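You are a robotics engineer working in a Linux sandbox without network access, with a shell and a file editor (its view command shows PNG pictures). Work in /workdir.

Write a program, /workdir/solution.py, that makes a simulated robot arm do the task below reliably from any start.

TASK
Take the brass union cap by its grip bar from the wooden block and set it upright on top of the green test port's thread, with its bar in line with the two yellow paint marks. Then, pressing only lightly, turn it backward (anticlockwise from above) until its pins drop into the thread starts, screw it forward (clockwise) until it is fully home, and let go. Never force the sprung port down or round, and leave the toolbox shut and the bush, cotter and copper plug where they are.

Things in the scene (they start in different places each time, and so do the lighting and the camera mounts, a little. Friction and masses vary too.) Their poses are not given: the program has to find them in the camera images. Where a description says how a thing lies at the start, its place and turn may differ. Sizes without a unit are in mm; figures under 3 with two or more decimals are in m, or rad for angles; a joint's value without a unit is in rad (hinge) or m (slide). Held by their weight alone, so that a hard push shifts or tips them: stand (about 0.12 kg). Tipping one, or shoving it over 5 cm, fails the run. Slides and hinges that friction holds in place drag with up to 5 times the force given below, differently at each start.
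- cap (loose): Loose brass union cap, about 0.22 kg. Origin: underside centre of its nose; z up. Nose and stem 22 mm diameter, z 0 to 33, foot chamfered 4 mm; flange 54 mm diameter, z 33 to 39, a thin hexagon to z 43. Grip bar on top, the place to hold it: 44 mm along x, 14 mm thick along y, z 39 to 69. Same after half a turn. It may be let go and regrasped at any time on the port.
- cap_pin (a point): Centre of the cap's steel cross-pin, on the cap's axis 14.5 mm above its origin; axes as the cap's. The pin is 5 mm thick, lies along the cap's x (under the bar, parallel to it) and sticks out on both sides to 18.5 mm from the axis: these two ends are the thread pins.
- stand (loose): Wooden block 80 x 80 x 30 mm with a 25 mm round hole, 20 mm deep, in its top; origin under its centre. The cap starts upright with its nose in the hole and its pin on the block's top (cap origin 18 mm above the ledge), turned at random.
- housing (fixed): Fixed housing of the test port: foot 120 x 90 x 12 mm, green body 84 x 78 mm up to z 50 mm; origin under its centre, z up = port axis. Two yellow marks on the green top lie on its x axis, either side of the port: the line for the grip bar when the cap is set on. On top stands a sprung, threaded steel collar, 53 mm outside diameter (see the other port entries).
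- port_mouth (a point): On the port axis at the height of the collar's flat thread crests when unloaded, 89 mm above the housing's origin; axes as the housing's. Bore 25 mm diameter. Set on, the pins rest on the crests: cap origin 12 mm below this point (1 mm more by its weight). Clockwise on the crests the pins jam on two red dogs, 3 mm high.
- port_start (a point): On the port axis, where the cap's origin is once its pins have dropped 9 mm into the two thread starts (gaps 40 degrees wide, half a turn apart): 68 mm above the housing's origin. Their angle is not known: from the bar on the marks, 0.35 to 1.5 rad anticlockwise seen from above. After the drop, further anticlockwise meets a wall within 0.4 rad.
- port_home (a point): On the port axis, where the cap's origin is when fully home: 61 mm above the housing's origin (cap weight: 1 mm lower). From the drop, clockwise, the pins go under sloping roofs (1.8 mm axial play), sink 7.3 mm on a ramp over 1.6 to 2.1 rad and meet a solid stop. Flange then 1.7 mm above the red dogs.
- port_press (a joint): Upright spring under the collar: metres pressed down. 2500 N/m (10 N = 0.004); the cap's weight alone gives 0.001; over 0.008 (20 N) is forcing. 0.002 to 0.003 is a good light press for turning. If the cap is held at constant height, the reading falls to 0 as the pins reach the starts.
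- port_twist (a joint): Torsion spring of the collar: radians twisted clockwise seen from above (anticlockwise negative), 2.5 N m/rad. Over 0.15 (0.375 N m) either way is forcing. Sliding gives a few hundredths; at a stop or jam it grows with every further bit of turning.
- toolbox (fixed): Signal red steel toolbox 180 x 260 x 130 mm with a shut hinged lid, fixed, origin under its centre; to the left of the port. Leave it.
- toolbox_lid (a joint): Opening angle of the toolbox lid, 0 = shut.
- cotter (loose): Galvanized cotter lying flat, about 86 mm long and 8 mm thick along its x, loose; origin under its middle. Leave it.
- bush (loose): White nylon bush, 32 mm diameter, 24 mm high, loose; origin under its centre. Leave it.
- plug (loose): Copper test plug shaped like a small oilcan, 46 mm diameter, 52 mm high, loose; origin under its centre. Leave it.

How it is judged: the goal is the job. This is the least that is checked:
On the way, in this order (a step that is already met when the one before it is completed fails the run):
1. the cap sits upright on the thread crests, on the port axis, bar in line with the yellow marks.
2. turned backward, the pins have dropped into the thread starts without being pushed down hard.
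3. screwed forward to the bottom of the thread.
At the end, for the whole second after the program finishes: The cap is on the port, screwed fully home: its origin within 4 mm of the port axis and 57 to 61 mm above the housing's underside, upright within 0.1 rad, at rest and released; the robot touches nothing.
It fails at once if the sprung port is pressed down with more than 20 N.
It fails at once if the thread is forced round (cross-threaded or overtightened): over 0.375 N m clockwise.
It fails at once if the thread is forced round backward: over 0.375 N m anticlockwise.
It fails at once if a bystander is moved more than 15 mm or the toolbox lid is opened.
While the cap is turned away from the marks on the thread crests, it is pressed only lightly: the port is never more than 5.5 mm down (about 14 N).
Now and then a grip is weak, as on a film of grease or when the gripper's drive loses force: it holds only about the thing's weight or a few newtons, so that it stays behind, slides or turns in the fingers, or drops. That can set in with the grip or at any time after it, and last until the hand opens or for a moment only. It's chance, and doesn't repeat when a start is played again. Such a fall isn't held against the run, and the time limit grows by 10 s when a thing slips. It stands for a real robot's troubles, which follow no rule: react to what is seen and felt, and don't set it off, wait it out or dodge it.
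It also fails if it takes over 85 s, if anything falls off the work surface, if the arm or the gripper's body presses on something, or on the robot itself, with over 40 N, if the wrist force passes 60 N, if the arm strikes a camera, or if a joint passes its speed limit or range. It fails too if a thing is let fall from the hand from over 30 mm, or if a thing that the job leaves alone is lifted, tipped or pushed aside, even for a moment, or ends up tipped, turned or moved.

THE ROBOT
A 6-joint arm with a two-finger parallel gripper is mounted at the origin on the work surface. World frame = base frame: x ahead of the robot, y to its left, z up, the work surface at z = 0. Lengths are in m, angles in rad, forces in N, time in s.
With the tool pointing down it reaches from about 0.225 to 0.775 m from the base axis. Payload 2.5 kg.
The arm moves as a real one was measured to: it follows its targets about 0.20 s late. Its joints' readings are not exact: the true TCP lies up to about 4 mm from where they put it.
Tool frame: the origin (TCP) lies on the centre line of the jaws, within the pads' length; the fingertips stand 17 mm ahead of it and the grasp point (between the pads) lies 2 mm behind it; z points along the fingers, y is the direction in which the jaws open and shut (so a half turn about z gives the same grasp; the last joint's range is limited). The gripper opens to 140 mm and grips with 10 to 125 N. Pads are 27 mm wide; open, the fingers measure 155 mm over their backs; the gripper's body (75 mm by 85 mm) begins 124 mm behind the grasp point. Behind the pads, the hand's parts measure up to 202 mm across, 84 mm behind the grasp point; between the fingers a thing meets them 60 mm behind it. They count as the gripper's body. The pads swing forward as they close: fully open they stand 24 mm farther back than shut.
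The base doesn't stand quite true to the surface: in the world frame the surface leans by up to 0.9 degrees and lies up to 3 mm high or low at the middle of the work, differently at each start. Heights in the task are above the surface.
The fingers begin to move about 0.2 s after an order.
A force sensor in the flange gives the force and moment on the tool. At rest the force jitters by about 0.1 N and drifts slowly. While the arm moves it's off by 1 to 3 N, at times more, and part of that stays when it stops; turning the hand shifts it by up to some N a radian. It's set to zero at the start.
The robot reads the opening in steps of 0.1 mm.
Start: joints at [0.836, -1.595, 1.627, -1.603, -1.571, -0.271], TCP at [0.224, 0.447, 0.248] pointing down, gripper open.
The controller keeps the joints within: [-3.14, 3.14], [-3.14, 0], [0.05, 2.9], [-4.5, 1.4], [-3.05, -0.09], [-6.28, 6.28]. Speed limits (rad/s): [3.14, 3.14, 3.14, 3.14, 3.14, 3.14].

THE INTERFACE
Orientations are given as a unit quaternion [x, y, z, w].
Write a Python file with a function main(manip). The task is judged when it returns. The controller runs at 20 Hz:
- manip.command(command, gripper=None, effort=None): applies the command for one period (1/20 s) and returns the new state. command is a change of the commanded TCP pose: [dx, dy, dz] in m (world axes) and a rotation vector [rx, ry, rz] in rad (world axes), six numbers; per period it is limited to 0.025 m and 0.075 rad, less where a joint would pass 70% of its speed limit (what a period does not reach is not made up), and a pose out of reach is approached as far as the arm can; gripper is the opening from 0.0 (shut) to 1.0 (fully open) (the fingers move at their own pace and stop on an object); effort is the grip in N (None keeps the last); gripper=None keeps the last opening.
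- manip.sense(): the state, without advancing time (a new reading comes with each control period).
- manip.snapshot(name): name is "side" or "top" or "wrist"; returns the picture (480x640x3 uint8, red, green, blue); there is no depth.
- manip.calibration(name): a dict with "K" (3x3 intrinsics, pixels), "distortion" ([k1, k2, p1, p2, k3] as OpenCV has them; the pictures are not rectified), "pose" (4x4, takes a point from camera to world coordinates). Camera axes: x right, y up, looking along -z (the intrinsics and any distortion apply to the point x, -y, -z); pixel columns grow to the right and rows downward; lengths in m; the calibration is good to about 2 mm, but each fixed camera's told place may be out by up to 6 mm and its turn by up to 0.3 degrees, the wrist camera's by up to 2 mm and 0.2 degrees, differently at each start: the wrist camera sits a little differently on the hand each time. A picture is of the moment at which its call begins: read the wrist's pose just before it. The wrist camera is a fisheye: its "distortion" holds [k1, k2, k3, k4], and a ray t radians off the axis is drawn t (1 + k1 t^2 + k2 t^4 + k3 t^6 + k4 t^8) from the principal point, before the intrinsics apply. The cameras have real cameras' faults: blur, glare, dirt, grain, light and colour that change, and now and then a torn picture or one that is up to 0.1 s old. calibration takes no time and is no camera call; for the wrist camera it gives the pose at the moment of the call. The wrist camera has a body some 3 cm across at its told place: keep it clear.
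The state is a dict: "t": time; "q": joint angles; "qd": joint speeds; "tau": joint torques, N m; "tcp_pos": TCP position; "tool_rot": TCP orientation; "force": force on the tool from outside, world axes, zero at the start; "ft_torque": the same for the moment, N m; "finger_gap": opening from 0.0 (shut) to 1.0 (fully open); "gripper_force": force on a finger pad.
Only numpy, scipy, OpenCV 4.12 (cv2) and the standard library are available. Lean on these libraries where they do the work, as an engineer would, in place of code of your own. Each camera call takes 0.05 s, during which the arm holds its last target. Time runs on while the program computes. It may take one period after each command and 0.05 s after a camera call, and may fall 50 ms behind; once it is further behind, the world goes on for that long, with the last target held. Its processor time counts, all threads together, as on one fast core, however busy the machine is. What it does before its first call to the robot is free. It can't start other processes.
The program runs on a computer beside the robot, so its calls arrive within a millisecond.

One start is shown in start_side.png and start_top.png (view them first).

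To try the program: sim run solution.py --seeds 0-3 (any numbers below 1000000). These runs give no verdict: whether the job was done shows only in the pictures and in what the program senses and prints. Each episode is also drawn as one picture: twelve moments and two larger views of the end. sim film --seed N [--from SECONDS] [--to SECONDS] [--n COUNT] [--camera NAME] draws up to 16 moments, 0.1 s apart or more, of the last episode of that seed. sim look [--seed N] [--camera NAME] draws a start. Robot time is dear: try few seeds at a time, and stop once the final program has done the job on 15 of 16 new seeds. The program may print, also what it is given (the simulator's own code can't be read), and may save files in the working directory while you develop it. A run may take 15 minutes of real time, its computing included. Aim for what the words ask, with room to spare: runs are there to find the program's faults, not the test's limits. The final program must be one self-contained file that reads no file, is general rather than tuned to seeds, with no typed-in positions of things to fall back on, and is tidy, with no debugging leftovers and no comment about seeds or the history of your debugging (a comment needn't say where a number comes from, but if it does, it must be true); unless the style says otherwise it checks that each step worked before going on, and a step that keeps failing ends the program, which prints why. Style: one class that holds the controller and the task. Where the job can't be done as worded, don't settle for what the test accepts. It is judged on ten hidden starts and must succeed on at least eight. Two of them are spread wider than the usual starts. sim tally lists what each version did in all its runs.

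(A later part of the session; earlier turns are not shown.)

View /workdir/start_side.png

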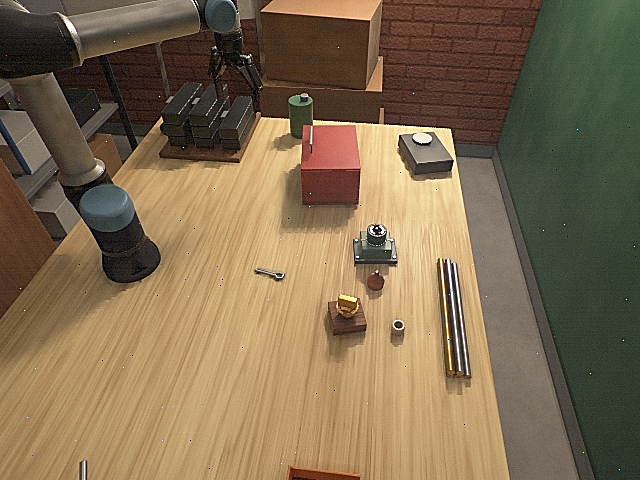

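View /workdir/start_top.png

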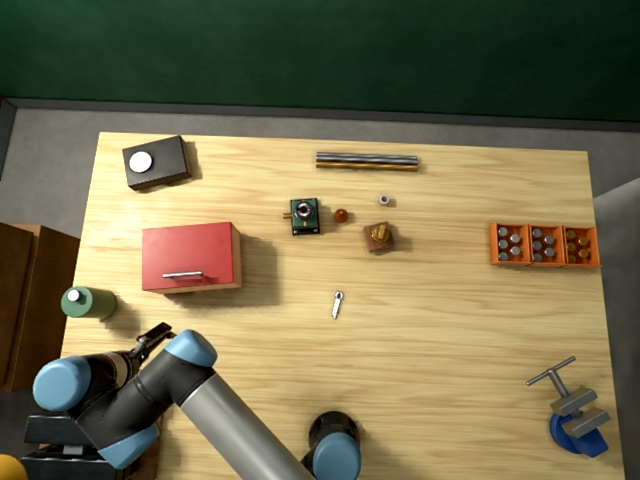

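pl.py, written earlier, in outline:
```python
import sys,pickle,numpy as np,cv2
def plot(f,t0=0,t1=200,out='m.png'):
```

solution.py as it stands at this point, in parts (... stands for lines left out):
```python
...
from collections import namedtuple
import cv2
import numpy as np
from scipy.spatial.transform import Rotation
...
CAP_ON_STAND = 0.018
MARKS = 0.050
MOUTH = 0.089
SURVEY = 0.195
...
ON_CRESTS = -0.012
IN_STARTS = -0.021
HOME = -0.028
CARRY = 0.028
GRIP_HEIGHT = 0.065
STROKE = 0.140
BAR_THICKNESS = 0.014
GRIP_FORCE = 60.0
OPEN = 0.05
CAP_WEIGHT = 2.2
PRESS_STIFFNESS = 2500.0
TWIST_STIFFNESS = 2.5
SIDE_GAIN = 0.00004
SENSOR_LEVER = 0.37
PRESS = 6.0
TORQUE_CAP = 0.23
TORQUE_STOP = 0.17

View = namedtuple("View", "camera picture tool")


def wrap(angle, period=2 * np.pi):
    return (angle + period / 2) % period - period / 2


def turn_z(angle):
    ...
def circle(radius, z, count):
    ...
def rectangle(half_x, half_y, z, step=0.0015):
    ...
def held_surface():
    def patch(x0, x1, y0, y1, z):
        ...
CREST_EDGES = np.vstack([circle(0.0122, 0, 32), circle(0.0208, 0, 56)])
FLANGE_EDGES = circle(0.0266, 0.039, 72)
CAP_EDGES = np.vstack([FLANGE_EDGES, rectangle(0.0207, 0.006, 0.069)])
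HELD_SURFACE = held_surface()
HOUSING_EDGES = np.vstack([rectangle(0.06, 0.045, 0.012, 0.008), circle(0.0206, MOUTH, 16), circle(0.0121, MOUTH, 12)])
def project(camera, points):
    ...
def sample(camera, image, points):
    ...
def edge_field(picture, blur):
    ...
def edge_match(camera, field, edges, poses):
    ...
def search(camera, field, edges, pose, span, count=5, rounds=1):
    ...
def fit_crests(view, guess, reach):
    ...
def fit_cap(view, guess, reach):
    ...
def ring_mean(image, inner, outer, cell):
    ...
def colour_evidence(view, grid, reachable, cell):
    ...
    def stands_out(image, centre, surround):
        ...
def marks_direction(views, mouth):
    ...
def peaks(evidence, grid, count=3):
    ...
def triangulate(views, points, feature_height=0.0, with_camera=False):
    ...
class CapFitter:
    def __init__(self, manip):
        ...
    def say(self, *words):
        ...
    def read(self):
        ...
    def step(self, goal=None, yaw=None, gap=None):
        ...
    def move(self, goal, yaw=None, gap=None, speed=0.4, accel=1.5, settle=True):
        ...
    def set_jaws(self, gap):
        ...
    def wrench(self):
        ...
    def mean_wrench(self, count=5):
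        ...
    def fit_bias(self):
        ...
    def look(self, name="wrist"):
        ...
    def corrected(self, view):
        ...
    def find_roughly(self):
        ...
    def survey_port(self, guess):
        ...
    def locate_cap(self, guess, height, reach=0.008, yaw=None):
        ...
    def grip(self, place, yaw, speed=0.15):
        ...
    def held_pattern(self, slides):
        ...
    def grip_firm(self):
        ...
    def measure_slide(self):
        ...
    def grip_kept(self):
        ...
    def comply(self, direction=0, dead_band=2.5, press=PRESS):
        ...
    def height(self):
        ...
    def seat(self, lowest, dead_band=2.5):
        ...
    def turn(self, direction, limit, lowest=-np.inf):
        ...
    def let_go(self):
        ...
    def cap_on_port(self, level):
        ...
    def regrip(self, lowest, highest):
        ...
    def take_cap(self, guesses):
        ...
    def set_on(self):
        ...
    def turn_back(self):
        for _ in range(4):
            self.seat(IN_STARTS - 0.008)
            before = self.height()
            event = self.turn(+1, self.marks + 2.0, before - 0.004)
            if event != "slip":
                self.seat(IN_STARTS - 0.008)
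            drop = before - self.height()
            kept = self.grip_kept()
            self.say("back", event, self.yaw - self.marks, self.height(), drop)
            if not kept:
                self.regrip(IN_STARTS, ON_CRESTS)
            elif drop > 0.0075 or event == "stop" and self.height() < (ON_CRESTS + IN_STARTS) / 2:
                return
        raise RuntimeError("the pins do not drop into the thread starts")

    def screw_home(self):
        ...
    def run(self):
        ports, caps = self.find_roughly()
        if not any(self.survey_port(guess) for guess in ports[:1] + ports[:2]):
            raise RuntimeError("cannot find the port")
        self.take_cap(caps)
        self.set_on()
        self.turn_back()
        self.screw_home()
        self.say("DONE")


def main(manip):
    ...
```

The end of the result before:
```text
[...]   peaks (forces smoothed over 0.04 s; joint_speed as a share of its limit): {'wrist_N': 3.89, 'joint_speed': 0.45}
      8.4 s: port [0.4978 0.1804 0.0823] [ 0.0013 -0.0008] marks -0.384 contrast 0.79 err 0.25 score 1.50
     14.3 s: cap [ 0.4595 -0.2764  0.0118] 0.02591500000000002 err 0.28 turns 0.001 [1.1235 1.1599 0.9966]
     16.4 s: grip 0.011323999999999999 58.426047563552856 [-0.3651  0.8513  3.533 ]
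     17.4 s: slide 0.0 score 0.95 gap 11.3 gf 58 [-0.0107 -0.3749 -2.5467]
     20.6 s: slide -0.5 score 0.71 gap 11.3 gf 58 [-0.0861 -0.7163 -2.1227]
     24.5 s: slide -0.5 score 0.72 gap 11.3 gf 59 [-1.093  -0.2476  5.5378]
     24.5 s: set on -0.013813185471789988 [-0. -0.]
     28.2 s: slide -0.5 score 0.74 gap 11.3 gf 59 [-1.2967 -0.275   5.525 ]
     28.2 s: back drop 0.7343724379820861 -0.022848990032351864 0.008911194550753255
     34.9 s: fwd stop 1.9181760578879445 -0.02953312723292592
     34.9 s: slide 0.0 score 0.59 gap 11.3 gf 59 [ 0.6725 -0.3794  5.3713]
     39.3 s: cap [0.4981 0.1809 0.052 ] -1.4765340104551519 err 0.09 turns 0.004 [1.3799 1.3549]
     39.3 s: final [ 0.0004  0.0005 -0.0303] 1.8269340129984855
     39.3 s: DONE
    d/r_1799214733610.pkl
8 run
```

```bash
cd /workdir; python3 - <<'E'
import pickle,numpy as np,cv2,glob
im=np.full((900,1500,3),255,'u1')
for k in range(-18,2): y=int((1-k)*45);cv2.line(im,(0,y),(1500,y),(220,)*3);cv2.putText(im,str(k),(0,y),0,.4,(0,0,0))
for k in np.arange(-.2,3,.1): x=int((k+.2)*500);cv2.line(im,(x,0),(x,900),(220,)*3);cv2.putText(im,'%.1f'%k,(x,890),0,.4,(0,0,0))
rng=np.random.default_rng(0)
for f in sorted(glob.glob('d/r_*'))[-8:]:
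    L,D,S=pickle.load(open(f,'rb'));m=S['mouth']
    i0=np.argmax((L[:,11]>4)&(L[:,0]>20)&(np.hypot(*(L[:,1:3]-m[:2]).T)<.003)&(L[:,15]<.013));i1=np.where(L[:,15]<.013)[0][-1];L=L[i0:i1]
    h=(L[:,3]+L[:,11]/2500)*1e3;h-=h[:25].mean();a=L[:,4]+L[:,14]/2.5;e=a.min()
    h=np.convolve(np.pad(h,2,'edge'),np.ones(5)/5,'valid')
    cv2.polylines(im,[np.c_[(a-e+.2)*500,(1-h)*45].astype(np.int32)],False,tuple(map(int,rng.integers(0,200,3))),1,cv2.LINE_AA)
    print(f,h.min().round(2),h[-1].round(2),(a[-1]-e).round(3),L[:,14].max().round(3),L[:,11].max().round(1),np.abs(L[:,9:11]).max().round(1),L[-1,14].round(3))
cv2.imwrite('n.png',im)
E
python3 -c "
from pl import *
plot('d/r_1799214733610.pkl',14,41)"
```

View /workdir/n.png

View /workdir/m.png

```text
d/r_1799214653471.pkl -15.81 -15.77 0.017 0.216 5.6 1.9 0.085
d/r_1799214658278.pkl -15.87 -15.84 0.014 0.205 6.0 2.4 0.066
d/r_1799214658620.pkl -15.67 -15.6 0.025 0.2 5.8 3.4 0.099
d/r_1799214671970.pkl -15.77 -15.76 0.015 0.199 5.7 3.1 0.071
d/r_1799214721619.pkl -15.76 -15.71 0.024 0.201 5.8 2.1 0.083
d/r_1799214730182.pkl -15.8 -15.8 0.022 0.192 5.8 2.0 0.077
d/r_1799214730488.pkl -15.79 -15.68 0.023 0.196 5.9 2.6 0.098
d/r_1799214733610.pkl -15.77 -15.73 0.03 0.197 5.8 2.7 0.087
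```

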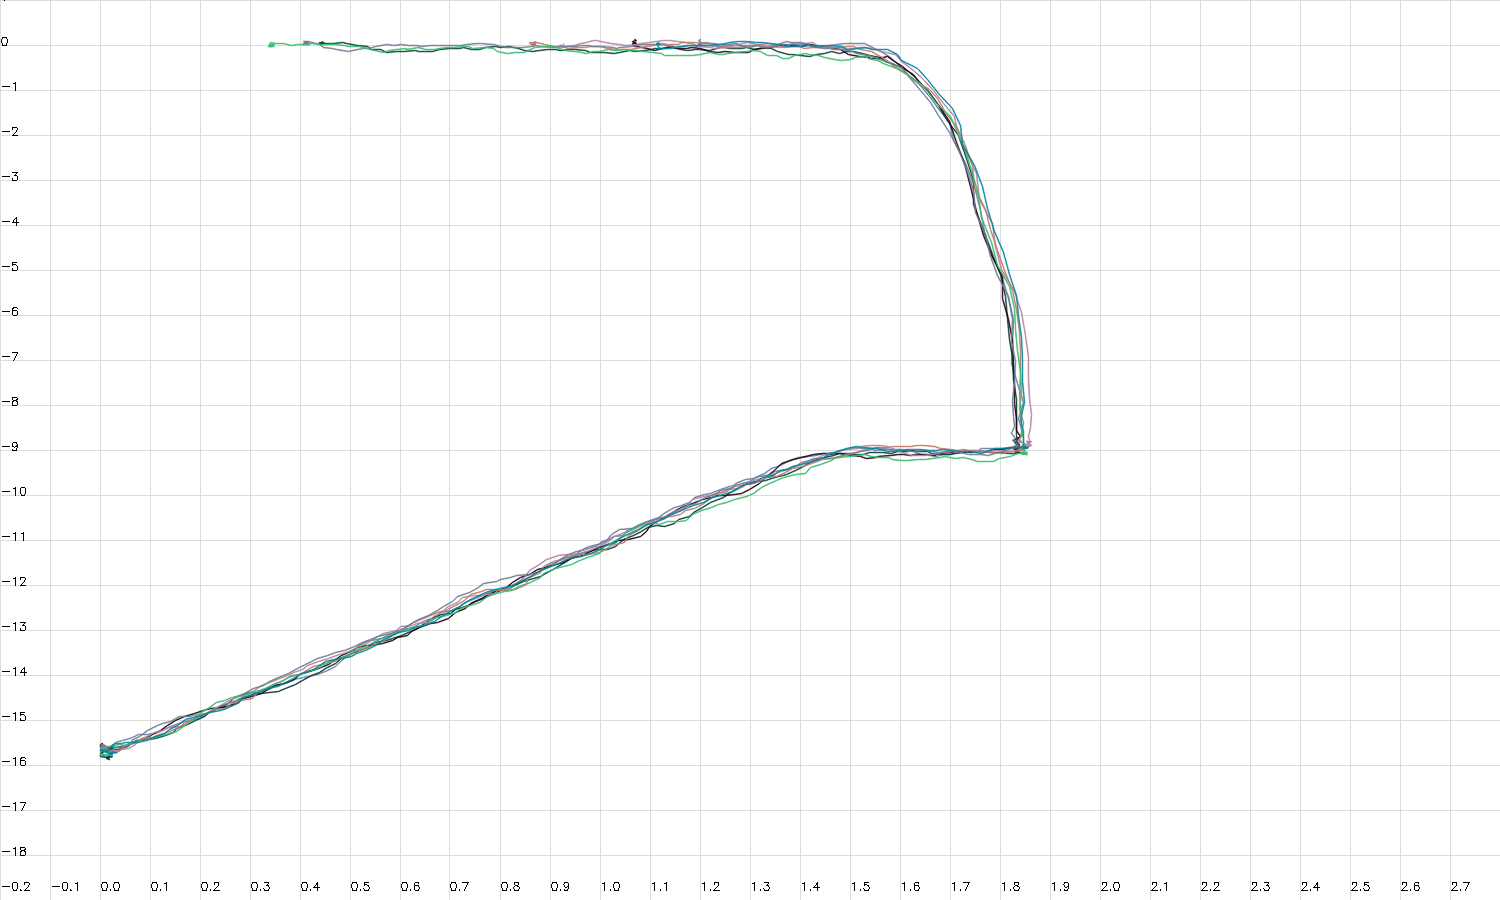

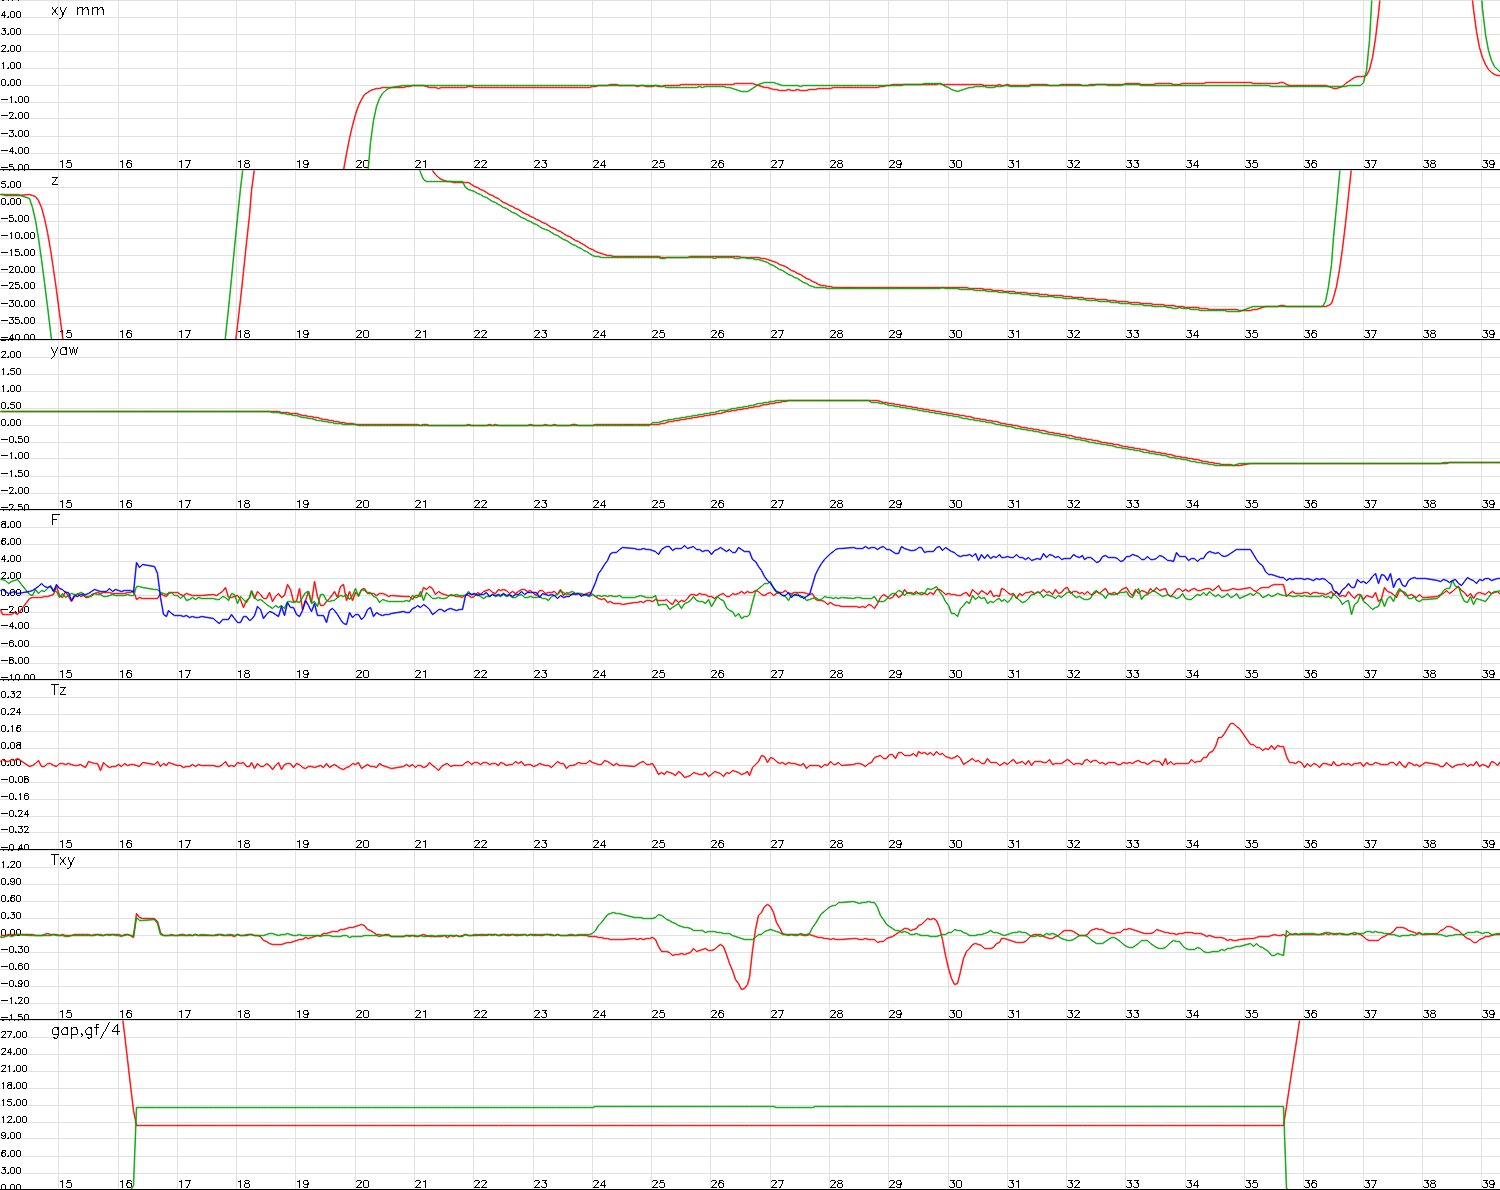

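```bash
cd /workdir; cp solution.py v2.py; cat > solution.py <<'E'
"""Take the brass union cap from its block and screw it home on the sprung test port.

The fixed cameras find the port and the cap roughly, the wrist camera measures them, and all
work on the port is done by feel, with a light press and a limited twist.
Units are m, rad, N and N m. The tool points straight down throughout.
"""
from collections import namedtuple

import cv2
import numpy as np
from scipy.spatial.transform import Rotation

# Heights above the work surface.
CAP_ON_BLOCK = 0.018
MARKS = 0.050
MOUTH = 0.089
VIEW_BLOCK = 0.150      # TCP, for pictures of the cap on its block
VIEW_PORT = 0.200       # TCP, for pictures of the port: the fingers clear the toolbox

# Levels: the height of the cap's origin over the unloaded port mouth.
CARRY = 0.028
HOVER = 0.006
ON_CRESTS = -0.012
IN_STARTS = -0.021
HOME = -0.028

# Heights above the cap's origin.
PIN = 0.0145
FLANGE = 0.039
MIDDLE = 0.054
GRIP = 0.065            # TCP: the fingertips stop 5 mm short of the hexagon
BAR_TOP = 0.069

STROKE = 0.140
OPEN = 0.050
GRIP_FORCE = 60.0
CAP_WEIGHT = 2.2

PRESS_STIFFNESS = 2500.0
TWIST_STIFFNESS = 2.5
PRESS = 6.0
TORQUE_CEILING = 0.23   # the hand's target never asks for more twist than this
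TORQUE_AT_STOP = 0.17
SENSOR_LEVER = 0.37     # from the force sensor down to the cap's nose
SIDE_GAIN = 0.00004     # sideways yield per period and newton

UP = np.array([0.0, 0.0, 1.0])

View = namedtuple("View", "camera picture tool")
Cap = namedtuple("Cap", "place yaw lean")


# ---------------------------------------------------------------- shapes

def wrap(angle, period=2 * np.pi):
    return (angle + period / 2) % period - period / 2


def turn_z(angle):
    return Rotation.from_euler("z", angle).as_matrix()


def circle(radius, z, count):
    """Edge model of a level circle: rows of point and tangent."""
    angles = np.linspace(0, 2 * np.pi, count, endpoint=False)
    c, s = np.cos(angles), np.sin(angles)
    return np.c_[radius * c, radius * s, np.full(count, z), -s, c, np.zeros(count)]


def rectangle(half_x, half_y, z, step):
    """Edge model of a level rectangle; the ends count double."""
    xs, ys = (np.linspace(-half, half, int(2 * half / step) + 2)[1:-1] for half in (half_x, half_y))
    return np.array([(x, side * half_y, z, 1, 0, 0) for x in xs for side in (-1, 1)]
                    + 2 * [(side * half_x, y, z, 0, 1, 0) for y in ys for side in (-1, 1)])


def held_surface():
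    """Points on the parts of a held cap that the wrist camera sees past the fingers."""
    def patch(x0, x1, y0, y1, z):
        return np.mgrid[x0:x1:0.0006, y0:y1:0.0006, z:z:1j].reshape(3, -1).T

    flange = patch(0.013, 0.03, -0.027, 0.027, FLANGE)
    x, y, _ = flange.T
    flange = flange[(np.hypot(x, y) < 0.0295) & ((np.abs(y) > 0.013) | (x > 0.02))]
    near_end = patch(0.0165, 0.024, -0.006, 0.006, BAR_TOP)
    far_end = patch(-0.024, -0.018, 0.001, 0.005, BAR_TOP)
    return np.vstack([flange] + 2 * [near_end] + 3 * [far_end])


# Edges as they show in pictures: the cap's bevels make it look a little under size.
HOUSING_EDGES = np.vstack([rectangle(0.06, 0.045, 0.012, 0.008),
                           circle(0.0122, MOUTH, 12), circle(0.0208, MOUTH, 16)])
CREST_EDGES = np.vstack([circle(0.0122, 0, 32), circle(0.0208, 0, 56)])
FLANGE_EDGES = circle(0.0266, FLANGE - MIDDLE, 72)
CAP_EDGES = np.vstack([FLANGE_EDGES, rectangle(0.0207, 0.006, BAR_TOP - MIDDLE, 0.0015)])
HELD_SURFACE = held_surface()


# ---------------------------------------------------------------- pictures

def project(camera, points):
    """Pixels of an array of world points (the fixed lenses' tangential terms are negligible)."""
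    pose, k, d = camera["pose"], camera["K"], camera["distortion"]
    x, y, z = np.moveaxis((points - pose[:3, 3]) @ pose[:3, :3] * [1, -1, -1], -1, 0)
    r = np.hypot(x, y) + 1e-12
    if len(d) == 4:
        t = np.arctan2(r, z)
        scale = t * np.polyval([d[3], d[2], d[1], d[0], 1], t * t) / r
    else:
        scale = np.polyval([d[4], d[1], d[0], 1], (r / z) ** 2) / z
    return np.stack([k[0, 0] * x * scale + k[0, 2], k[1, 1] * y * scale + k[1, 2]], -1)


def sample(camera, image, points):
    """The image's values at a two-dimensional array of world points."""
    pixels = project(camera, points).astype(np.float32)
    return cv2.remap(image, pixels, None, cv2.INTER_LINEAR, borderMode=cv2.BORDER_REPLICATE)


def edge_field(picture, blur):
    """Colour edges as (cos, sin) of twice their direction, with their strength compressed."""
    image = cv2.GaussianBlur(np.sqrt(cv2.medianBlur(picture, 3).astype(np.float32) + 4), (0, 0), blur)
    image = cv2.transform(image, np.array([[0.58, 0.58, 0.58], [1.4, -1.4, 0], [0.8, 0.8, -1.6]]))
    gx, gy = cv2.Sobel(image, -1, 1, 0, scale=1 / 8), cv2.Sobel(image, -1, 0, 1, scale=1 / 8)
    xx, yy, xy = (cv2.transform(a, np.ones((1, 3))) for a in (gx * gx, gy * gy, gx * gy))
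    weight = (xx + yy + 0.01) ** -0.75
    return cv2.merge([(yy - xx) * weight, -2 * xy * weight])


def edge_match(camera, field, edges, poses):
    """How well an edge model fits the picture at each pose (x, y, z, yaw, roll)."""
    turns = Rotation.from_euler("ZX", poses[:, 3:]).as_matrix().transpose(0, 2, 1)
    points = edges[:, :3] @ turns + poses[:, None, :3]
    pixels = project(camera, points)
    a, b = np.moveaxis(project(camera, points + 1e-3 * edges[:, 3:] @ turns) - pixels, -1, 0)
    seen = cv2.remap(field, pixels.astype(np.float32), None, cv2.INTER_LINEAR)
    return np.mean((seen[..., 0] * (a * a - b * b) + seen[..., 1] * 2 * a * b) / (a * a + b * b + 1e-9), 1)


def search(camera, field, edges, pose, xy, yaw=(0, 1), roll=(0, 1), rounds=1):
    """Best pose and its match on a grid, given as (half width, count), that shrinks each round."""
    axes = [np.linspace(-half, half, count) for half, count in (xy, xy, (0, 1), yaw, roll)]
    offsets = np.stack(np.meshgrid(*axes), -1).reshape(-1, 5)
    for shrink in 0.45 ** np.arange(rounds):
        poses = pose + shrink * offsets
        scores = edge_match(camera, field, edges, poses)
        pose = poses[scores.argmax()]
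    return pose, scores.max()


def fit_crests(view, guess, reach):
    """Centre of the bright ring of thread crests, at the guessed height, and its match."""
    pose, _ = search(view.camera, edge_field(view.picture, 1.5), CREST_EDGES, np.r_[guess, 0, 0],
                     (reach, int(reach / 0.0007) + 1))
    pose, score = search(view.camera, edge_field(view.picture, 1.0), CREST_EDGES, pose, (0.0015, 5), rounds=4)
    return pose[:3], score


def fit_cap(view, guess, reach):
    """Pose of the cap's middle, at the guessed height, and its match. It may lean about its pin."""
    coarse, fine = edge_field(view.picture, 1.5), edge_field(view.picture, 1.0)
    start, _ = search(view.camera, coarse, FLANGE_EDGES, np.r_[guess, 0, 0], (reach, int(reach / 0.0007) + 1))
    fits = []
    for roll in ((0, 1), (0.3, 6)):
        pose, _ = search(view.camera, coarse, CAP_EDGES, start, (0.0045, 7), (np.pi / 2, 31), roll)
        fits.append(search(view.camera, fine, CAP_EDGES, pose, (0.0015, 5), (0.08, 5),
                           (0.06, 3) if roll[0] else roll, rounds=4))
    upright, leaning = fits
    return leaning if leaning[1] > 1.15 * upright[1] else upright


def triangulate(views, points, with_camera=False):
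    """Cross the sight lines through points that were fitted at one assumed height.

    Returns the point, the camera's mounting error along the tool's x and y (if asked for)
    and the worst residual.
    """
    size = 5 if with_camera else 3
    rows, values = [np.diag([0, 0, 0.03, 0.1, 0.1][:size])], [np.zeros(size)]
    for view, point in zip(views, points):
        ray = point - view.camera["pose"][:3, 3]
        rows.append(np.c_[np.eye(2), -ray[:2] / ray[2], -view.tool[:2, :2]][:, :size])
        values.append(point[:2])
    rows, values = np.vstack(rows), np.concatenate(values)
    fit = np.linalg.lstsq(rows, values, rcond=None)[0]
    return fit[:3] + points[0][2] * UP, fit[3:], np.abs(rows @ fit - values)[size:].max()


def marks_direction(views, mouth):
    """Direction of the line through the two yellow marks, and their contrast."""
    angles = np.radians(np.arange(-90, 90, 0.25))
    along = np.c_[np.cos(angles), np.sin(angles), np.zeros_like(angles)][:, None]
    across = np.cross(UP, along)
    radii = np.outer([1, -1], np.linspace(0.031, 0.038, 8)).reshape(-1, 1)
    line = mouth + (MARKS - MOUTH) * UP + radii * along
    contrast = np.zeros(len(angles))
    for view in views:
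        r, g, b = cv2.split(np.log(cv2.GaussianBlur(view.picture, (0, 0), 0.8).astype(np.float32) + 12))
        yellow = np.minimum(r, g) - b
        for offset in np.linspace(-0.0075, 0.0075, 16):
            strip = sample(view.camera, yellow, line + offset * across).mean(1)
            contrast += (strip if abs(offset) < 0.004 else -strip) / (8 * len(views))
    return angles[contrast.argmax()], contrast.max()


def colour_evidence(view, grid, reachable, cell):
    """Plan maps of how much each place looks like the green housing and like brass on a dark block."""
    def ring_mean(image, inner, outer):
        n = int(outer / cell) + 1
        radius = np.hypot(*np.mgrid[-n:n + 1, -n:n + 1]) * cell
        kernel = ((radius >= inner) & (radius <= outer)).astype(np.float32)
        return cv2.filter2D(image, -1, kernel / kernel.sum())

    def stands_out(image, centre, surround):
        return np.maximum(ring_mean(image, *centre) - ring_mean(image, *surround), 0)

    plan = sample(view.camera, cv2.GaussianBlur(view.picture, (0, 0), 0.7), grid)
    colour = np.log(plan.astype(np.float32) + 12)
    r, g, b = cv2.split(colour - np.median(colour[reachable], 0))
    green = np.maximum(g - r - 0.5 * np.maximum(b - g, 0), 0)
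    brass = np.maximum(g - b - 0.5 * np.abs(r - g), 0)
    port = stands_out(green, (0.025, 0.045), (0.07, 0.09)) * stands_out(-r, (0, 0.05), (0.07, 0.09))
    cap = stands_out(brass, (0, 0.025), (0.04, 0.06)) * stands_out(-g, (0.025, 0.042), (0.06, 0.08))
    return np.sqrt([port, cap])


def peaks(evidence, grid, count):
    """The strongest separate peaks of a plan map, as (value, xy)."""
    evidence, found = evidence.copy(), []
    for _ in range(count):
        best = np.unravel_index(evidence.argmax(), evidence.shape)
        found.append((evidence[best], grid[best][:2]))
        evidence[np.linalg.norm(grid - grid[best], axis=2) < 0.08] = 0
    return found


class CapFitter:
    """The arm's controller and the steps of the job. A step that keeps failing raises RuntimeError."""

    def __init__(self, manip):
        self.manip = manip
        self.yaw = 0.0
        self.read(manip.sense())
        self.goal, self.goal_yaw = self.pos.copy(), self.yaw
        camera = manip.calibration("wrist")["pose"][:3, 3]
        self.camera_arm = (camera - self.pos) @ turn_z(self.yaw) * [1, 1, 0]
        self.camera_shift = np.zeros(3)     # mounting error, in the tool frame
        self.free_readings = []             # the force sensor's readings, until its bias is fitted
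        self.bias = np.zeros((3, 6))
        self.mouth = self.marks = None      # the port's place and the direction of its marks
        self.grip_gap = self.grip_pattern = None
        self.slide = 0.0                    # how far the cap has slid up in the fingers

    def say(self, text):
        print(f"{self.state['t']:5.1f} s  {text}")

    # ------------------------------------------------------------ motion

    def read(self, state):
        self.state = state
        self.pos = np.array(state["tcp_pos"])
        self.tool = Rotation.from_quat(state["tool_rot"]).as_matrix()
        self.yaw += wrap(np.arctan2(self.tool[1, 0], self.tool[0, 0]) - self.yaw)
        self.raw_wrench = np.r_[state["force"], state["ft_torque"]]
        self.gap = state["finger_gap"] * STROKE

    def step(self, goal=None, yaw=None, gap=None):
        """One control period towards the given targets; those not given are kept."""
        shift = np.zeros(3) if goal is None else goal - self.goal
        shift *= min(1, 0.024 / (np.linalg.norm(shift) + 1e-12))
        turn = 0.0 if yaw is None else np.clip(yaw - self.goal_yaw, -0.074, 0.074)
        self.goal, self.goal_yaw = self.goal + shift, self.goal_yaw + turn
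        self.read(self.manip.command(np.r_[shift, 0, 0, turn], None if gap is None else gap / STROKE, GRIP_FORCE))
        if self.free_readings is not None:
            self.free_readings.append(np.r_[self.yaw, self.raw_wrench])

    def move(self, goal, yaw=None, gap=None, speed=0.4, accel=1.5, settle=True):
        """Smooth straight move."""
        start, start_yaw = self.goal, self.goal_yaw
        yaw = start_yaw if yaw is None else yaw
        distance = np.linalg.norm(goal - start)
        duration = max(1.5 * distance / speed, np.sqrt(6 * distance / accel), 1.1 * abs(yaw - start_yaw), 0.1)
        for u in np.linspace(0, 1, int(np.ceil(duration * 20)) + 1)[1:]:
            u = u * u * (3 - 2 * u)
            self.step(start + u * (goal - start), start_yaw + u * (yaw - start_yaw), gap)
        if not settle:
            return
        for _ in range(14):
            self.step()
            if np.linalg.norm(self.pos - goal) < 0.0003 and abs(self.yaw - yaw) < 0.0015:
                return
        if np.linalg.norm(self.pos - goal) > 0.002:
            # The controller cut the move short, so count on from where the arm is.
            self.goal, self.goal_yaw = self.pos.copy(), self.yaw

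    def rise(self, height):
        self.move(np.r_[self.goal[:2], height], speed=0.2, accel=1.0, settle=False)

    def set_jaws(self, gap):
        """Open or close gently, and wait for the fingers to stop."""
        for opening in np.linspace(self.gap, gap, 12)[1:]:
            self.step(gap=opening)
        gaps = []
        for _ in range(30):
            self.step()
            gaps.append(self.gap)
            if len(gaps) > 2 and np.ptp(gaps[-3:]) < 0.00025:
                break

    # ------------------------------------------------------------ feel

    def wrench(self):
        return self.raw_wrench - np.array([1, np.cos(self.yaw), np.sin(self.yaw)]) @ self.bias

    def fit_bias(self):
        """The sensor's offset turns with the hand: fit it to the readings of the free moves so far."""
        data = np.array(self.free_readings)
        basis = np.c_[np.ones(len(data)), np.cos(data[:, 0]), np.sin(data[:, 0])]
        self.bias = np.linalg.lstsq(basis, data[:, 1:], rcond=None)[0]
        self.free_readings = None

    def tare(self):
        """Zero the sensor with the cap hanging free, so that it reads the load on the port."""
        readings = []
        for _ in range(5):
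            self.step()
            readings.append(self.wrench())
        offset = np.median(readings, 0)
        self.bias[0] += offset

    def level(self):
        """The held cap's level, allowing for the port's spring."""
        return self.pos[2] - GRIP + self.slide - self.mouth[2] + self.wrench()[2] / PRESS_STIFFNESS

    def comply(self, yaw=None, press=PRESS, dead_band=2.5):
        """One period of pressing lightly on the port and yielding sideways.

        Targets are set from the measured pose and the spring's rate, so that the arm's lag
        cannot build up force. The side force comes from the moments, which are less noisy.
        """
        wrench = self.wrench()
        side = np.array([-wrench[4], wrench[3]]) / SENSOR_LEVER
        side *= max(0, 1 - dead_band / (np.linalg.norm(side) + 1e-9))
        z = self.pos[2] + (wrench[2] - press) / PRESS_STIFFNESS
        self.step(self.goal + np.r_[np.clip(side * SIDE_GAIN, -0.0003, 0.0003), 0.6 * (z - self.goal[2])], yaw)

    def seat(self, lowest, dead_band=2.5):
        """Lower the cap until it rests under the light press; False if nothing holds it up."""
        forces, heights = [], []
        while len(forces) < 120 and self.level() > lowest and not self.hand_empty():
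            self.comply(dead_band=dead_band)
            forces.append(self.wrench()[2])
            heights.append(self.pos[2])
            if len(forces) > 5 and np.mean(forces[-4:]) > 0.6 * PRESS and heights[-5] - heights[-1] < 0.0003:
                return True
        return False

    def turn(self, limit, lowest=-np.inf):
        """Turn towards a yaw under the light press. Returns "stop", "slip", "drop" or "limit"."""
        direction = np.sign(limit - self.yaw)
        torques = [0.0]
        for _ in range(300):
            torques.append(-direction * self.wrench()[5])
            if np.mean(torques[-2:]) > TORQUE_AT_STOP:
                self.relieve_twist()
                return "stop"
            if not self.grip_firm():
                self.relieve_twist()
                return "slip"
            if self.level() < lowest:
                return "drop"
            left = direction * (limit - self.yaw)
            if left < 0.01:
                break
            self.comply(self.yaw + direction * min(0.08, left, (TORQUE_CEILING - torques[-1]) / TWIST_STIFFNESS))
        return "limit"

    def relieve_twist(self):
        """Let the collar's spring unwind with the cap, without unscrewing it."""
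        for _ in range(12):
            torque = self.wrench()[5]
            self.comply(self.yaw + (torque - np.clip(torque, -0.025, 0.025)) / TWIST_STIFFNESS)

    # ------------------------------------------------------------ sight

    def look(self, name="wrist"):
        """The median of three pictures, against grain and torn frames."""
        first = self.manip.snapshot(name)
        self.read(self.manip.sense())
        camera = self.manip.calibration(name)
        second, third = self.manip.snapshot(name), self.manip.snapshot(name)
        view = View(camera, np.clip(first, np.minimum(second, third), np.maximum(second, third)), self.tool)
        return self.shifted(view, self.camera_shift) if name == "wrist" else view

    @staticmethod
    def shifted(view, shift):
        pose = np.array(view.camera["pose"])
        pose[:3, 3] += view.tool @ shift
        return view._replace(camera={**view.camera, "pose": pose})

    def find_roughly(self):
        """Likely places of the port and of the cap within reach, best first."""
        cell = 0.004
        x, y = np.meshgrid(np.arange(0.15, 0.9, cell), np.arange(-0.8, 0.8, cell))
        grid = np.dstack([x, y, np.full_like(x, MARKS)])
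        reachable = (np.hypot(x, y) < 0.79) & (x > 0.225)
        top, side = self.look("top"), self.look("side")
        port_map, cap_map = (reachable * (colour_evidence(top, grid, reachable, cell) + 0.02)
                             * (colour_evidence(side, grid, reachable, cell) + 0.06))
        field, ports = edge_field(top.picture, 0.8), []
        for colour, place in peaks(port_map, grid, 4):
            pose, _ = search(top.camera, field, HOUSING_EDGES, np.r_[place, 0, 0, 0], (0.028, 15), (np.pi / 2, 15))
            pose, outline = search(top.camera, field, HOUSING_EDGES, pose, (0.003, 5), (0.12, 5))
            ports.append((colour * outline ** 3, pose[:2]))
        ports = [place for _, place in sorted(ports, key=lambda port: -port[0])]
        near_port = np.exp(-(np.linalg.norm(grid[..., :2] - ports[0], axis=2) / 0.7) ** 2)
        return ports, [place for _, place in peaks(cap_map * near_port, grid, 3)]

    def survey_port(self, guess):
        """Measure the port, its marks and the camera's mounting error from four sides."""
        views, points = [], []
        centre = np.r_[guess, MOUTH]
        for yaw, overhead in ((np.pi / 2, 0), (0, 1), (0, 0), (-np.pi / 2, 0)):
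            self.move(np.r_[centre[:2], VIEW_PORT] - overhead * self.camera_arm, yaw, gap=0.07)
            views.append(self.look())
            centre, score = fit_crests(views[-1], centre, 0.008 if points else 0.04)
            if score < 0.55:
                self.say(f"no thread crests seen (match {score:.2f})")
                return False
            points.append(centre)
        mouth, shift, error = triangulate(views, points, with_camera=True)
        shift = np.r_[shift, 0]
        marks, contrast = marks_direction([self.shifted(view, shift) for view in views], mouth)
        if error > 0.001 or contrast < 0.12:
            self.say(f"port unclear (views differ by {error * 1e3:.1f} mm, marks' contrast {contrast:.2f})")
            return False
        self.mouth, self.marks, self.camera_shift = mouth, marks, shift
        self.say(f"port mouth at {mouth.round(4)}, marks at {marks:.2f} rad")
        return True

    def locate_cap(self, guess, height, near_yaw, reach=0.008, overheads=(1.1, 0)):
        """Measure a standing cap from several places, ending above it; None if it is not clear.

        Of the bar's two directions, the one closer to near_yaw is given.
        """
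        views, poses, scores = [], [], []
        middle, yaw = guess + MIDDLE * UP, self.goal_yaw
        for overhead in overheads:
            self.move(np.r_[middle[:2], height] - overhead * turn_z(yaw) @ self.camera_arm, yaw, gap=OPEN)
            views.append(self.look())
            pose, score = fit_cap(views[-1], middle, 0.008 if poses else reach)
            if score < 0.45:
                self.say(f"no standing cap seen (match {score:.2f})")
                return None
            poses.append(pose)
            scores.append(score)
            middle, yaw = pose[:3], near_yaw + wrap(pose[3] - near_yaw, np.pi)
        poses = np.array(poses)
        middle, _, error = triangulate(views, poses[:, :3])
        turns = wrap(poses[:, 3] - yaw, np.pi)
        if np.mean(scores) < 0.65 or error > 0.0015 or np.ptp(turns) > 0.15:
            self.say(f"cap unclear (match {np.mean(scores):.2f}, views differ by {error * 1e3:.1f} mm)")
            return None
        axis = Rotation.from_euler("ZX", poses[:, 3:]).apply(UP).mean(0)
        place = middle - (MIDDLE - PIN) * axis - PIN * UP
        return Cap(place, yaw + turns.mean(), np.linalg.norm(axis[:2]))

    def cap_on_port(self, level):
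        """Lift the open hand and measure the cap that stands on the port; None if there is none."""
        self.rise(VIEW_PORT)
        for overheads in ((1.1, 0), (0.7, 0.35, 0)):
            cap = self.locate_cap(self.mouth + level * UP, VIEW_PORT, self.goal_yaw, 0.012, overheads)
            if cap and np.linalg.norm(cap.place[:2] - self.mouth[:2]) < 0.005:
                return cap
        return None

    def held_patterns(self, slides):
        """The edge pattern on the held cap, for each of several slides in the fingers."""
        view = self.look()
        points = HELD_SURFACE @ turn_z(self.yaw).T + self.pos + (slides - GRIP)[:, None, None] * UP
        patterns = sample(view.camera, edge_field(view.picture, 1.0), points).reshape(len(slides), -1)
        return patterns / (np.linalg.norm(patterns, axis=1, keepdims=True) + 1e-9)

    # ------------------------------------------------------------ grip

    def grip(self, place, yaw, speed):
        """Close on the bar of a cap whose origin is at place, and note how it looks in the hand."""
        self.move(place + GRIP * UP, yaw, speed=speed)
        self.set_jaws(0)
        self.grip_gap, self.slide = self.gap, 0.0
        self.grip_pattern = self.held_patterns(np.zeros(1))[0]
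        return self.gap < 0.016 and self.grip_firm()

    def hand_empty(self):
        return self.gap < 0.006

    def grip_firm(self):
        return (not self.hand_empty() and abs(self.gap - self.grip_gap) < 0.001
                and self.state["gripper_force"] > 0.5 * GRIP_FORCE)

    def grip_kept(self, tolerance=0.004):
        """Measure the cap's slide since the grip; True if it is small and the grip is firm."""
        slides = np.arange(-0.022, 0.0081, 0.0005)
        match = self.held_patterns(slides) @ self.grip_pattern
        self.slide = slides[np.argmax(match + 0.05 * np.exp(-(slides / 0.003) ** 2))]
        if abs(self.slide) < tolerance and self.grip_firm():
            return True
        self.say(f"slip: cap moved {self.slide * 1e3:+.1f} mm, jaws {self.gap * 1e3:.1f} mm, "
                 f"grip {self.state['gripper_force']:.0f} N")
        return False

    def let_go(self):
        """Leave the cap's weight, and no other load, on the port and open."""
        for _ in range(8):
            self.comply(press=CAP_WEIGHT, dead_band=0.2)
        self.set_jaws(OPEN)

    def grip_on_port(self, level, yaw):
        for _ in range(3):
            if self.grip(self.mouth + (level - CAP_WEIGHT / PRESS_STIFFNESS) * UP, yaw, speed=0.06):
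                return
            self.set_jaws(OPEN)
        raise RuntimeError("cannot get a firm grip on the cap on the port")

    def regrip(self, lowest, highest):
        """Take a fresh hold of the cap on the port, whose level is known to lie in a range."""
        self.say("taking a fresh grip")
        level = np.clip(self.level(), lowest, highest)
        self.let_go()
        self.grip_on_port(level, self.goal_yaw)

    # ------------------------------------------------------------ the job

    def find_cap(self, guesses):
        level = self.mouth[2] - MOUTH + CAP_ON_BLOCK
        for guess in guesses[:1] * 2 + guesses:
            cap = self.locate_cap(np.r_[guess, level], VIEW_BLOCK, self.marks, 0.035, (0, 1.1, 0))
            if cap:
                self.say(f"cap at {cap.place.round(4)}, bar at {cap.yaw:.2f} rad")
                return cap
            self.rise(VIEW_PORT)
        raise RuntimeError("no cap is to be seen standing on the block")

    def take(self, cap):
        """Grip the cap and lift it a little, its nose still in the hole, to see that it comes along."""
        lift = 0.008
        for _ in range(4):
            if self.grip(cap.place, cap.yaw, speed=0.15):
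                self.move(self.goal + lift * UP, accel=0.5)
                if self.grip_kept(0.002):
                    return
                self.move(self.goal - np.clip(lift + self.slide - 0.001, 0, lift) * UP, accel=0.2)
            self.say("the cap did not come along: gripping again")
            self.set_jaws(OPEN)
        raise RuntimeError("cannot lift the cap from its block")

    def set_on(self):
        """Carry the cap over and rest its pins on the crests, bar on the marks. False if it fell."""
        self.rise(self.mouth[2] + CARRY + GRIP)
        if self.hand_empty():
            return False
        self.move(self.mouth + (CARRY + GRIP) * UP, self.marks, accel=1.0)
        self.grip_kept()
        # A cap that has swung in the fingers has its nose off to one side, along the bar.
        for offset in (0, 0.005, -0.005, 0.01, -0.01):
            if self.hand_empty():
                return False
            above = self.mouth + (HOVER + GRIP - min(self.slide, 0)) * UP
            self.move(above + turn_z(self.marks) @ [offset, 0, 0], accel=0.7)
            self.tare()
            seated = self.seat(ON_CRESTS - 0.018, dead_band=0.4)
            kept = self.grip_kept()
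            if seated and self.level() < ON_CRESTS / 2:
                self.say(f"set on the crests, level {self.level() * 1e3:.1f} mm")
                centred = np.linalg.norm(self.pos[:2] - self.mouth[:2]) < 0.002
                if not (kept and centred and abs(self.level() - ON_CRESTS) < 0.004):
                    self.regrip(ON_CRESTS, ON_CRESTS)
                return True
            self.rise(above[2])
        raise RuntimeError("the cap's nose does not go into the bore")

    def pick_up_on_port(self):
        """Take hold of a cap that has fallen into the bore and bring its bar to the marks."""
        cap = self.cap_on_port(ON_CRESTS)
        if cap is None:
            return False
        self.grip_on_port(ON_CRESTS, cap.yaw)
        self.seat(IN_STARTS)
        self.turn(self.marks)
        return True

    def bring_to_port(self, guesses):
        cap = self.find_cap(guesses)
        self.fit_bias()
        for _ in range(3):
            self.take(cap)
            if self.set_on():
                return
            self.say("the cap fell from the hand")
            self.rise(VIEW_PORT)
            self.set_jaws(OPEN)
            if np.linalg.norm(self.pos[:2] - self.mouth[:2]) < 0.02 and self.pick_up_on_port():
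                return
            cap = self.find_cap([cap.place[:2]])
        raise RuntimeError("the cap keeps falling from the hand")

    def turn_back(self):
        """Turn anticlockwise until the pins have dropped into the thread starts."""
        for _ in range(5):
            self.seat(IN_STARTS - 0.008)
            before = self.level()
            event = self.turn(self.marks + 2.0, before - 0.004)
            if event != "slip":
                self.seat(IN_STARTS - 0.008)
            drop = before - self.level()
            if not self.grip_kept() or event == "slip":
                self.regrip(IN_STARTS, ON_CRESTS)
            elif drop > 0.0075 or (event == "stop" and self.level() < (ON_CRESTS + IN_STARTS) / 2):
                self.say(f"pins in the starts {self.yaw - self.marks:.2f} rad back, after a drop of {drop * 1e3:.1f} mm")
                return
        raise RuntimeError("the pins do not drop into the thread starts")

    def screw_home(self):
        """Turn clockwise to the stop, let go, and see that the cap stays there."""
        start = self.yaw
        for _ in range(5):
            self.seat(HOME - 0.008)
            event = self.turn(start - 2.6)
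            if not self.grip_kept() or event == "slip":
                self.regrip(HOME, IN_STARTS)
                continue
            stop = self.yaw
            self.say(f"{event} after {start - stop:.2f} rad, level {self.level() * 1e3:.1f} mm")
            if event != "stop" or self.level() > IN_STARTS:
                raise RuntimeError("the pins are not following the thread")
            if start - stop < 1.45:
                self.regrip(HOME, IN_STARTS)
                continue
            self.let_go()
            cap = self.cap_on_port(HOME)
            if cap is None:
                raise RuntimeError("the released cap cannot be made out on the port")
            level = cap.place[2] - self.mouth[2]
            self.say(f"released: seen at level {level * 1e3:.1f} mm, {cap.yaw - stop:+.2f} rad from the stop, "
                     f"leaning {cap.lean:.2f} rad")
            if level < HOME + 0.005 and cap.yaw - stop < 0.08 and cap.lean < 0.08:
                return
            self.grip_on_port(HOME, max(cap.yaw, stop))
        raise RuntimeError("the cap does not go fully home")

    def run(self):
        ports, caps = self.find_roughly()
        if not any(self.survey_port(guess) for guess in ports[:1] + ports[:2]):
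            raise RuntimeError("cannot find the port")
        self.bring_to_port(caps)
        self.turn_back()
        self.screw_home()
        self.say("the cap is home")


def main(manip):
    try:
        CapFitter(manip).run()
    except RuntimeError as reason:
        print("Stopped:", reason)
E
cat > fault.txt <<'E'
    # fault injection: (method, delay, duration, kind, opening)
    cmd=manip.command;sen=manip.sense;Z=dict(t0=None,done=False,fake=None,g=1.,on=False)
    meth,delay,dur,kind,opening=FAULT
    orig=getattr(CapFitter,meth)
    def arm(self,*a,**k):
        if Z['t0'] is None: Z['t0']=self.state['t']+delay
        return orig(self,*a,**k)
    setattr(CapFitter,meth,arm)
    class M:
        calibration=staticmethod(manip.calibration);snapshot=staticmethod(manip.snapshot)
        def sp(s,st):
            if Z['fake'] and kind=='grease' and (Z['on'] or st['t']<Z.get('tail',0)) and st['finger_gap']>0.05: st=dict(st,finger_gap=Z['fake'][0],gripper_force=Z['fake'][1])
            return st
        def sense(s): return s.sp(sen())
        def command(s,c,g=None,e=None):
            st=sen()
            if g is not None: Z['g']=g
            if Z['t0'] is not None and not Z['done'] and st['t']>=Z['t0']:
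                if not Z['on']: Z['on']=True;Z['fake']=(st['finger_gap'],st['gripper_force']);print('FAULT on',st['t'])
                if st['t']>Z['t0']+dur or Z['g']>0.12: Z['on']=False;Z['done']=True;Z['tail']=st['t']+(0.6 if Z['g']<.05 else 0);print('FAULT off',st['t'])
            return s.sp(cmd(c,opening/140 if Z['on'] else Z['g'],e))
    manip=M()
E
cat > mk.py <<'E'
import sys
h=open('harness.txt').read()
if len(sys.argv)>2: h=h.replace('    #HOOK\n',open('fault.txt').read().replace('=FAULT','='+sys.argv[2]))
open(sys.argv[1],'w').write(open('solution.py').read()+h)
E
python3 mk.py f1.py "('take',2.0,99,'grease',15)"; python3 mk.py f2.py "('turn_back',1.0,99,'drive',15)";python3 mk.py f3.py "('screw_home',3.0,99,'drive',15)";python3 mk.py f4.py "('turn_back',0.8,99,'grease',14.5)"
for i in 1 2 3 4; do sim run f$i.py --seeds $((i+3)) > o$i.txt; done; cat o[1-4].txt | grep -v printed
```

```text
seed 4: ran (45.13 s, 1.93 s of it while the program computed)
  peaks (forces smoothed over 0.04 s; joint_speed as a share of its limit): {'wrist_N': 3.87, 'joint_speed': 0.43}
      9.3 s  port mouth at [ 0.6609 -0.0259  0.0856], marks at -0.34 rad
     15.3 s  cap at [ 0.558  -0.2799  0.0148], bar at -0.13 rad
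    FAULT on 17.325
     17.7 s  the cap did not come along: gripping again
    FAULT off 17.825
     27.5 s  set on the crests, level -13.2 mm
     31.4 s  pins in the starts 0.77 rad back, after a drop of 9.3 mm
     38.5 s  stop after 1.83 rad, level -31.5 mm
     43.4 s  released: seen at level -27.3 mm, +0.02 rad from the stop, leaning 0.00 rad
     43.4 s  the cap is home
    d/r_1799214991319.pkl
seed 4 drawn, picture: /workdir/pics/film_44_4.png
1 run
seed 5: ran (46.74 s, 1.99 s of it while the program computed)
  peaks (forces smoothed over 0.04 s; joint_speed as a share of its limit): {'wrist_N': 3.84, 'joint_speed': 0.44}
      9.0 s  port mouth at [0.6585 0.1167 0.0851], marks at -0.18 rad
     15.6 s  cap at [ 0.5359 -0.2362  0.0093], bar at 0.05 rad
     25.8 s  set on the crests, level -12.7 mm
    FAULT on 26.7917
     27.7 s  slip: cap moved +2.5 mm, jaws 15.0 mm, grip 0 N
     27.7 s  taking a fresh grip
    FAULT off 28.1917
     33.1 s  pins in the starts 0.63 rad back, after a drop of 9.0 mm
     40.2 s  stop after 1.83 rad, level -29.8 mm
     45.0 s  released: seen at level -29.6 mm, -0.00 rad from the stop, leaning 0.00 rad
     45.0 s  the cap is home
    d/r_1799215066943.pkl
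seed 5 drawn, picture: /workdir/pics/film_45_5.png
1 run
seed 6: ran (53.02 s, 1.92 s of it while the program computed)
  peaks (forces smoothed over 0.04 s; joint_speed as a share of its limit): {'wrist_N': 33.03, 'joint_speed': 0.46}
      9.4 s  port mouth at [ 0.6496 -0.0406  0.0877], marks at -0.10 rad
     16.4 s  cap at [ 0.5074 -0.2952  0.0177], bar at 0.77 rad
     19.8 s  slip: cap moved +0.0 mm, jaws 12.7 mm, grip 29 N
     21.1 s  the cap did not come along: gripping again
     31.0 s  set on the crests, level -13.8 mm
     35.4 s  pins in the starts 0.94 rad back, after a drop of 9.1 mm
    FAULT on 38.3667
     39.3 s  slip: cap moved -6.5 mm, jaws 15.0 mm, grip 0 N
     39.3 s  taking a fresh grip
    FAULT off 39.7667
     46.3 s  stop after 1.85 rad, level -33.1 mm
     51.3 s  released: seen at level -31.5 mm, +0.03 rad from the stop, leaning 0.00 rad
     51.3 s  the cap is home
    d/r_1799215158004.pkl
seed 6 drawn, picture: /workdir/pics/film_46_6.png
1 run
seed 7: ran (44.99 s, 1.24 s of it while the program computed)
  peaks (forces smoothed over 0.04 s; joint_speed as a share of its limit): {'wrist_N': 3.47, 'joint_speed': 0.44}
      8.6 s  port mouth at [0.5671 0.2085 0.0894], marks at -0.21 rad
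     15.5 s  cap at [ 0.4705 -0.2757  0.0126], bar at 0.08 rad
     26.3 s  set on the crests, level -11.2 mm
    FAULT on 27.0917
     32.2 s  slip: cap moved +8.0 mm, jaws 11.2 mm, grip 59 N
     32.2 s  taking a fresh grip
    FAULT off 32.7917
    Stopped: the pins do not drop into the thread starts
    d/r_1799215224996.pkl
seed 7 drawn, picture: /workdir/pics/film_47_7.png
1 run
```

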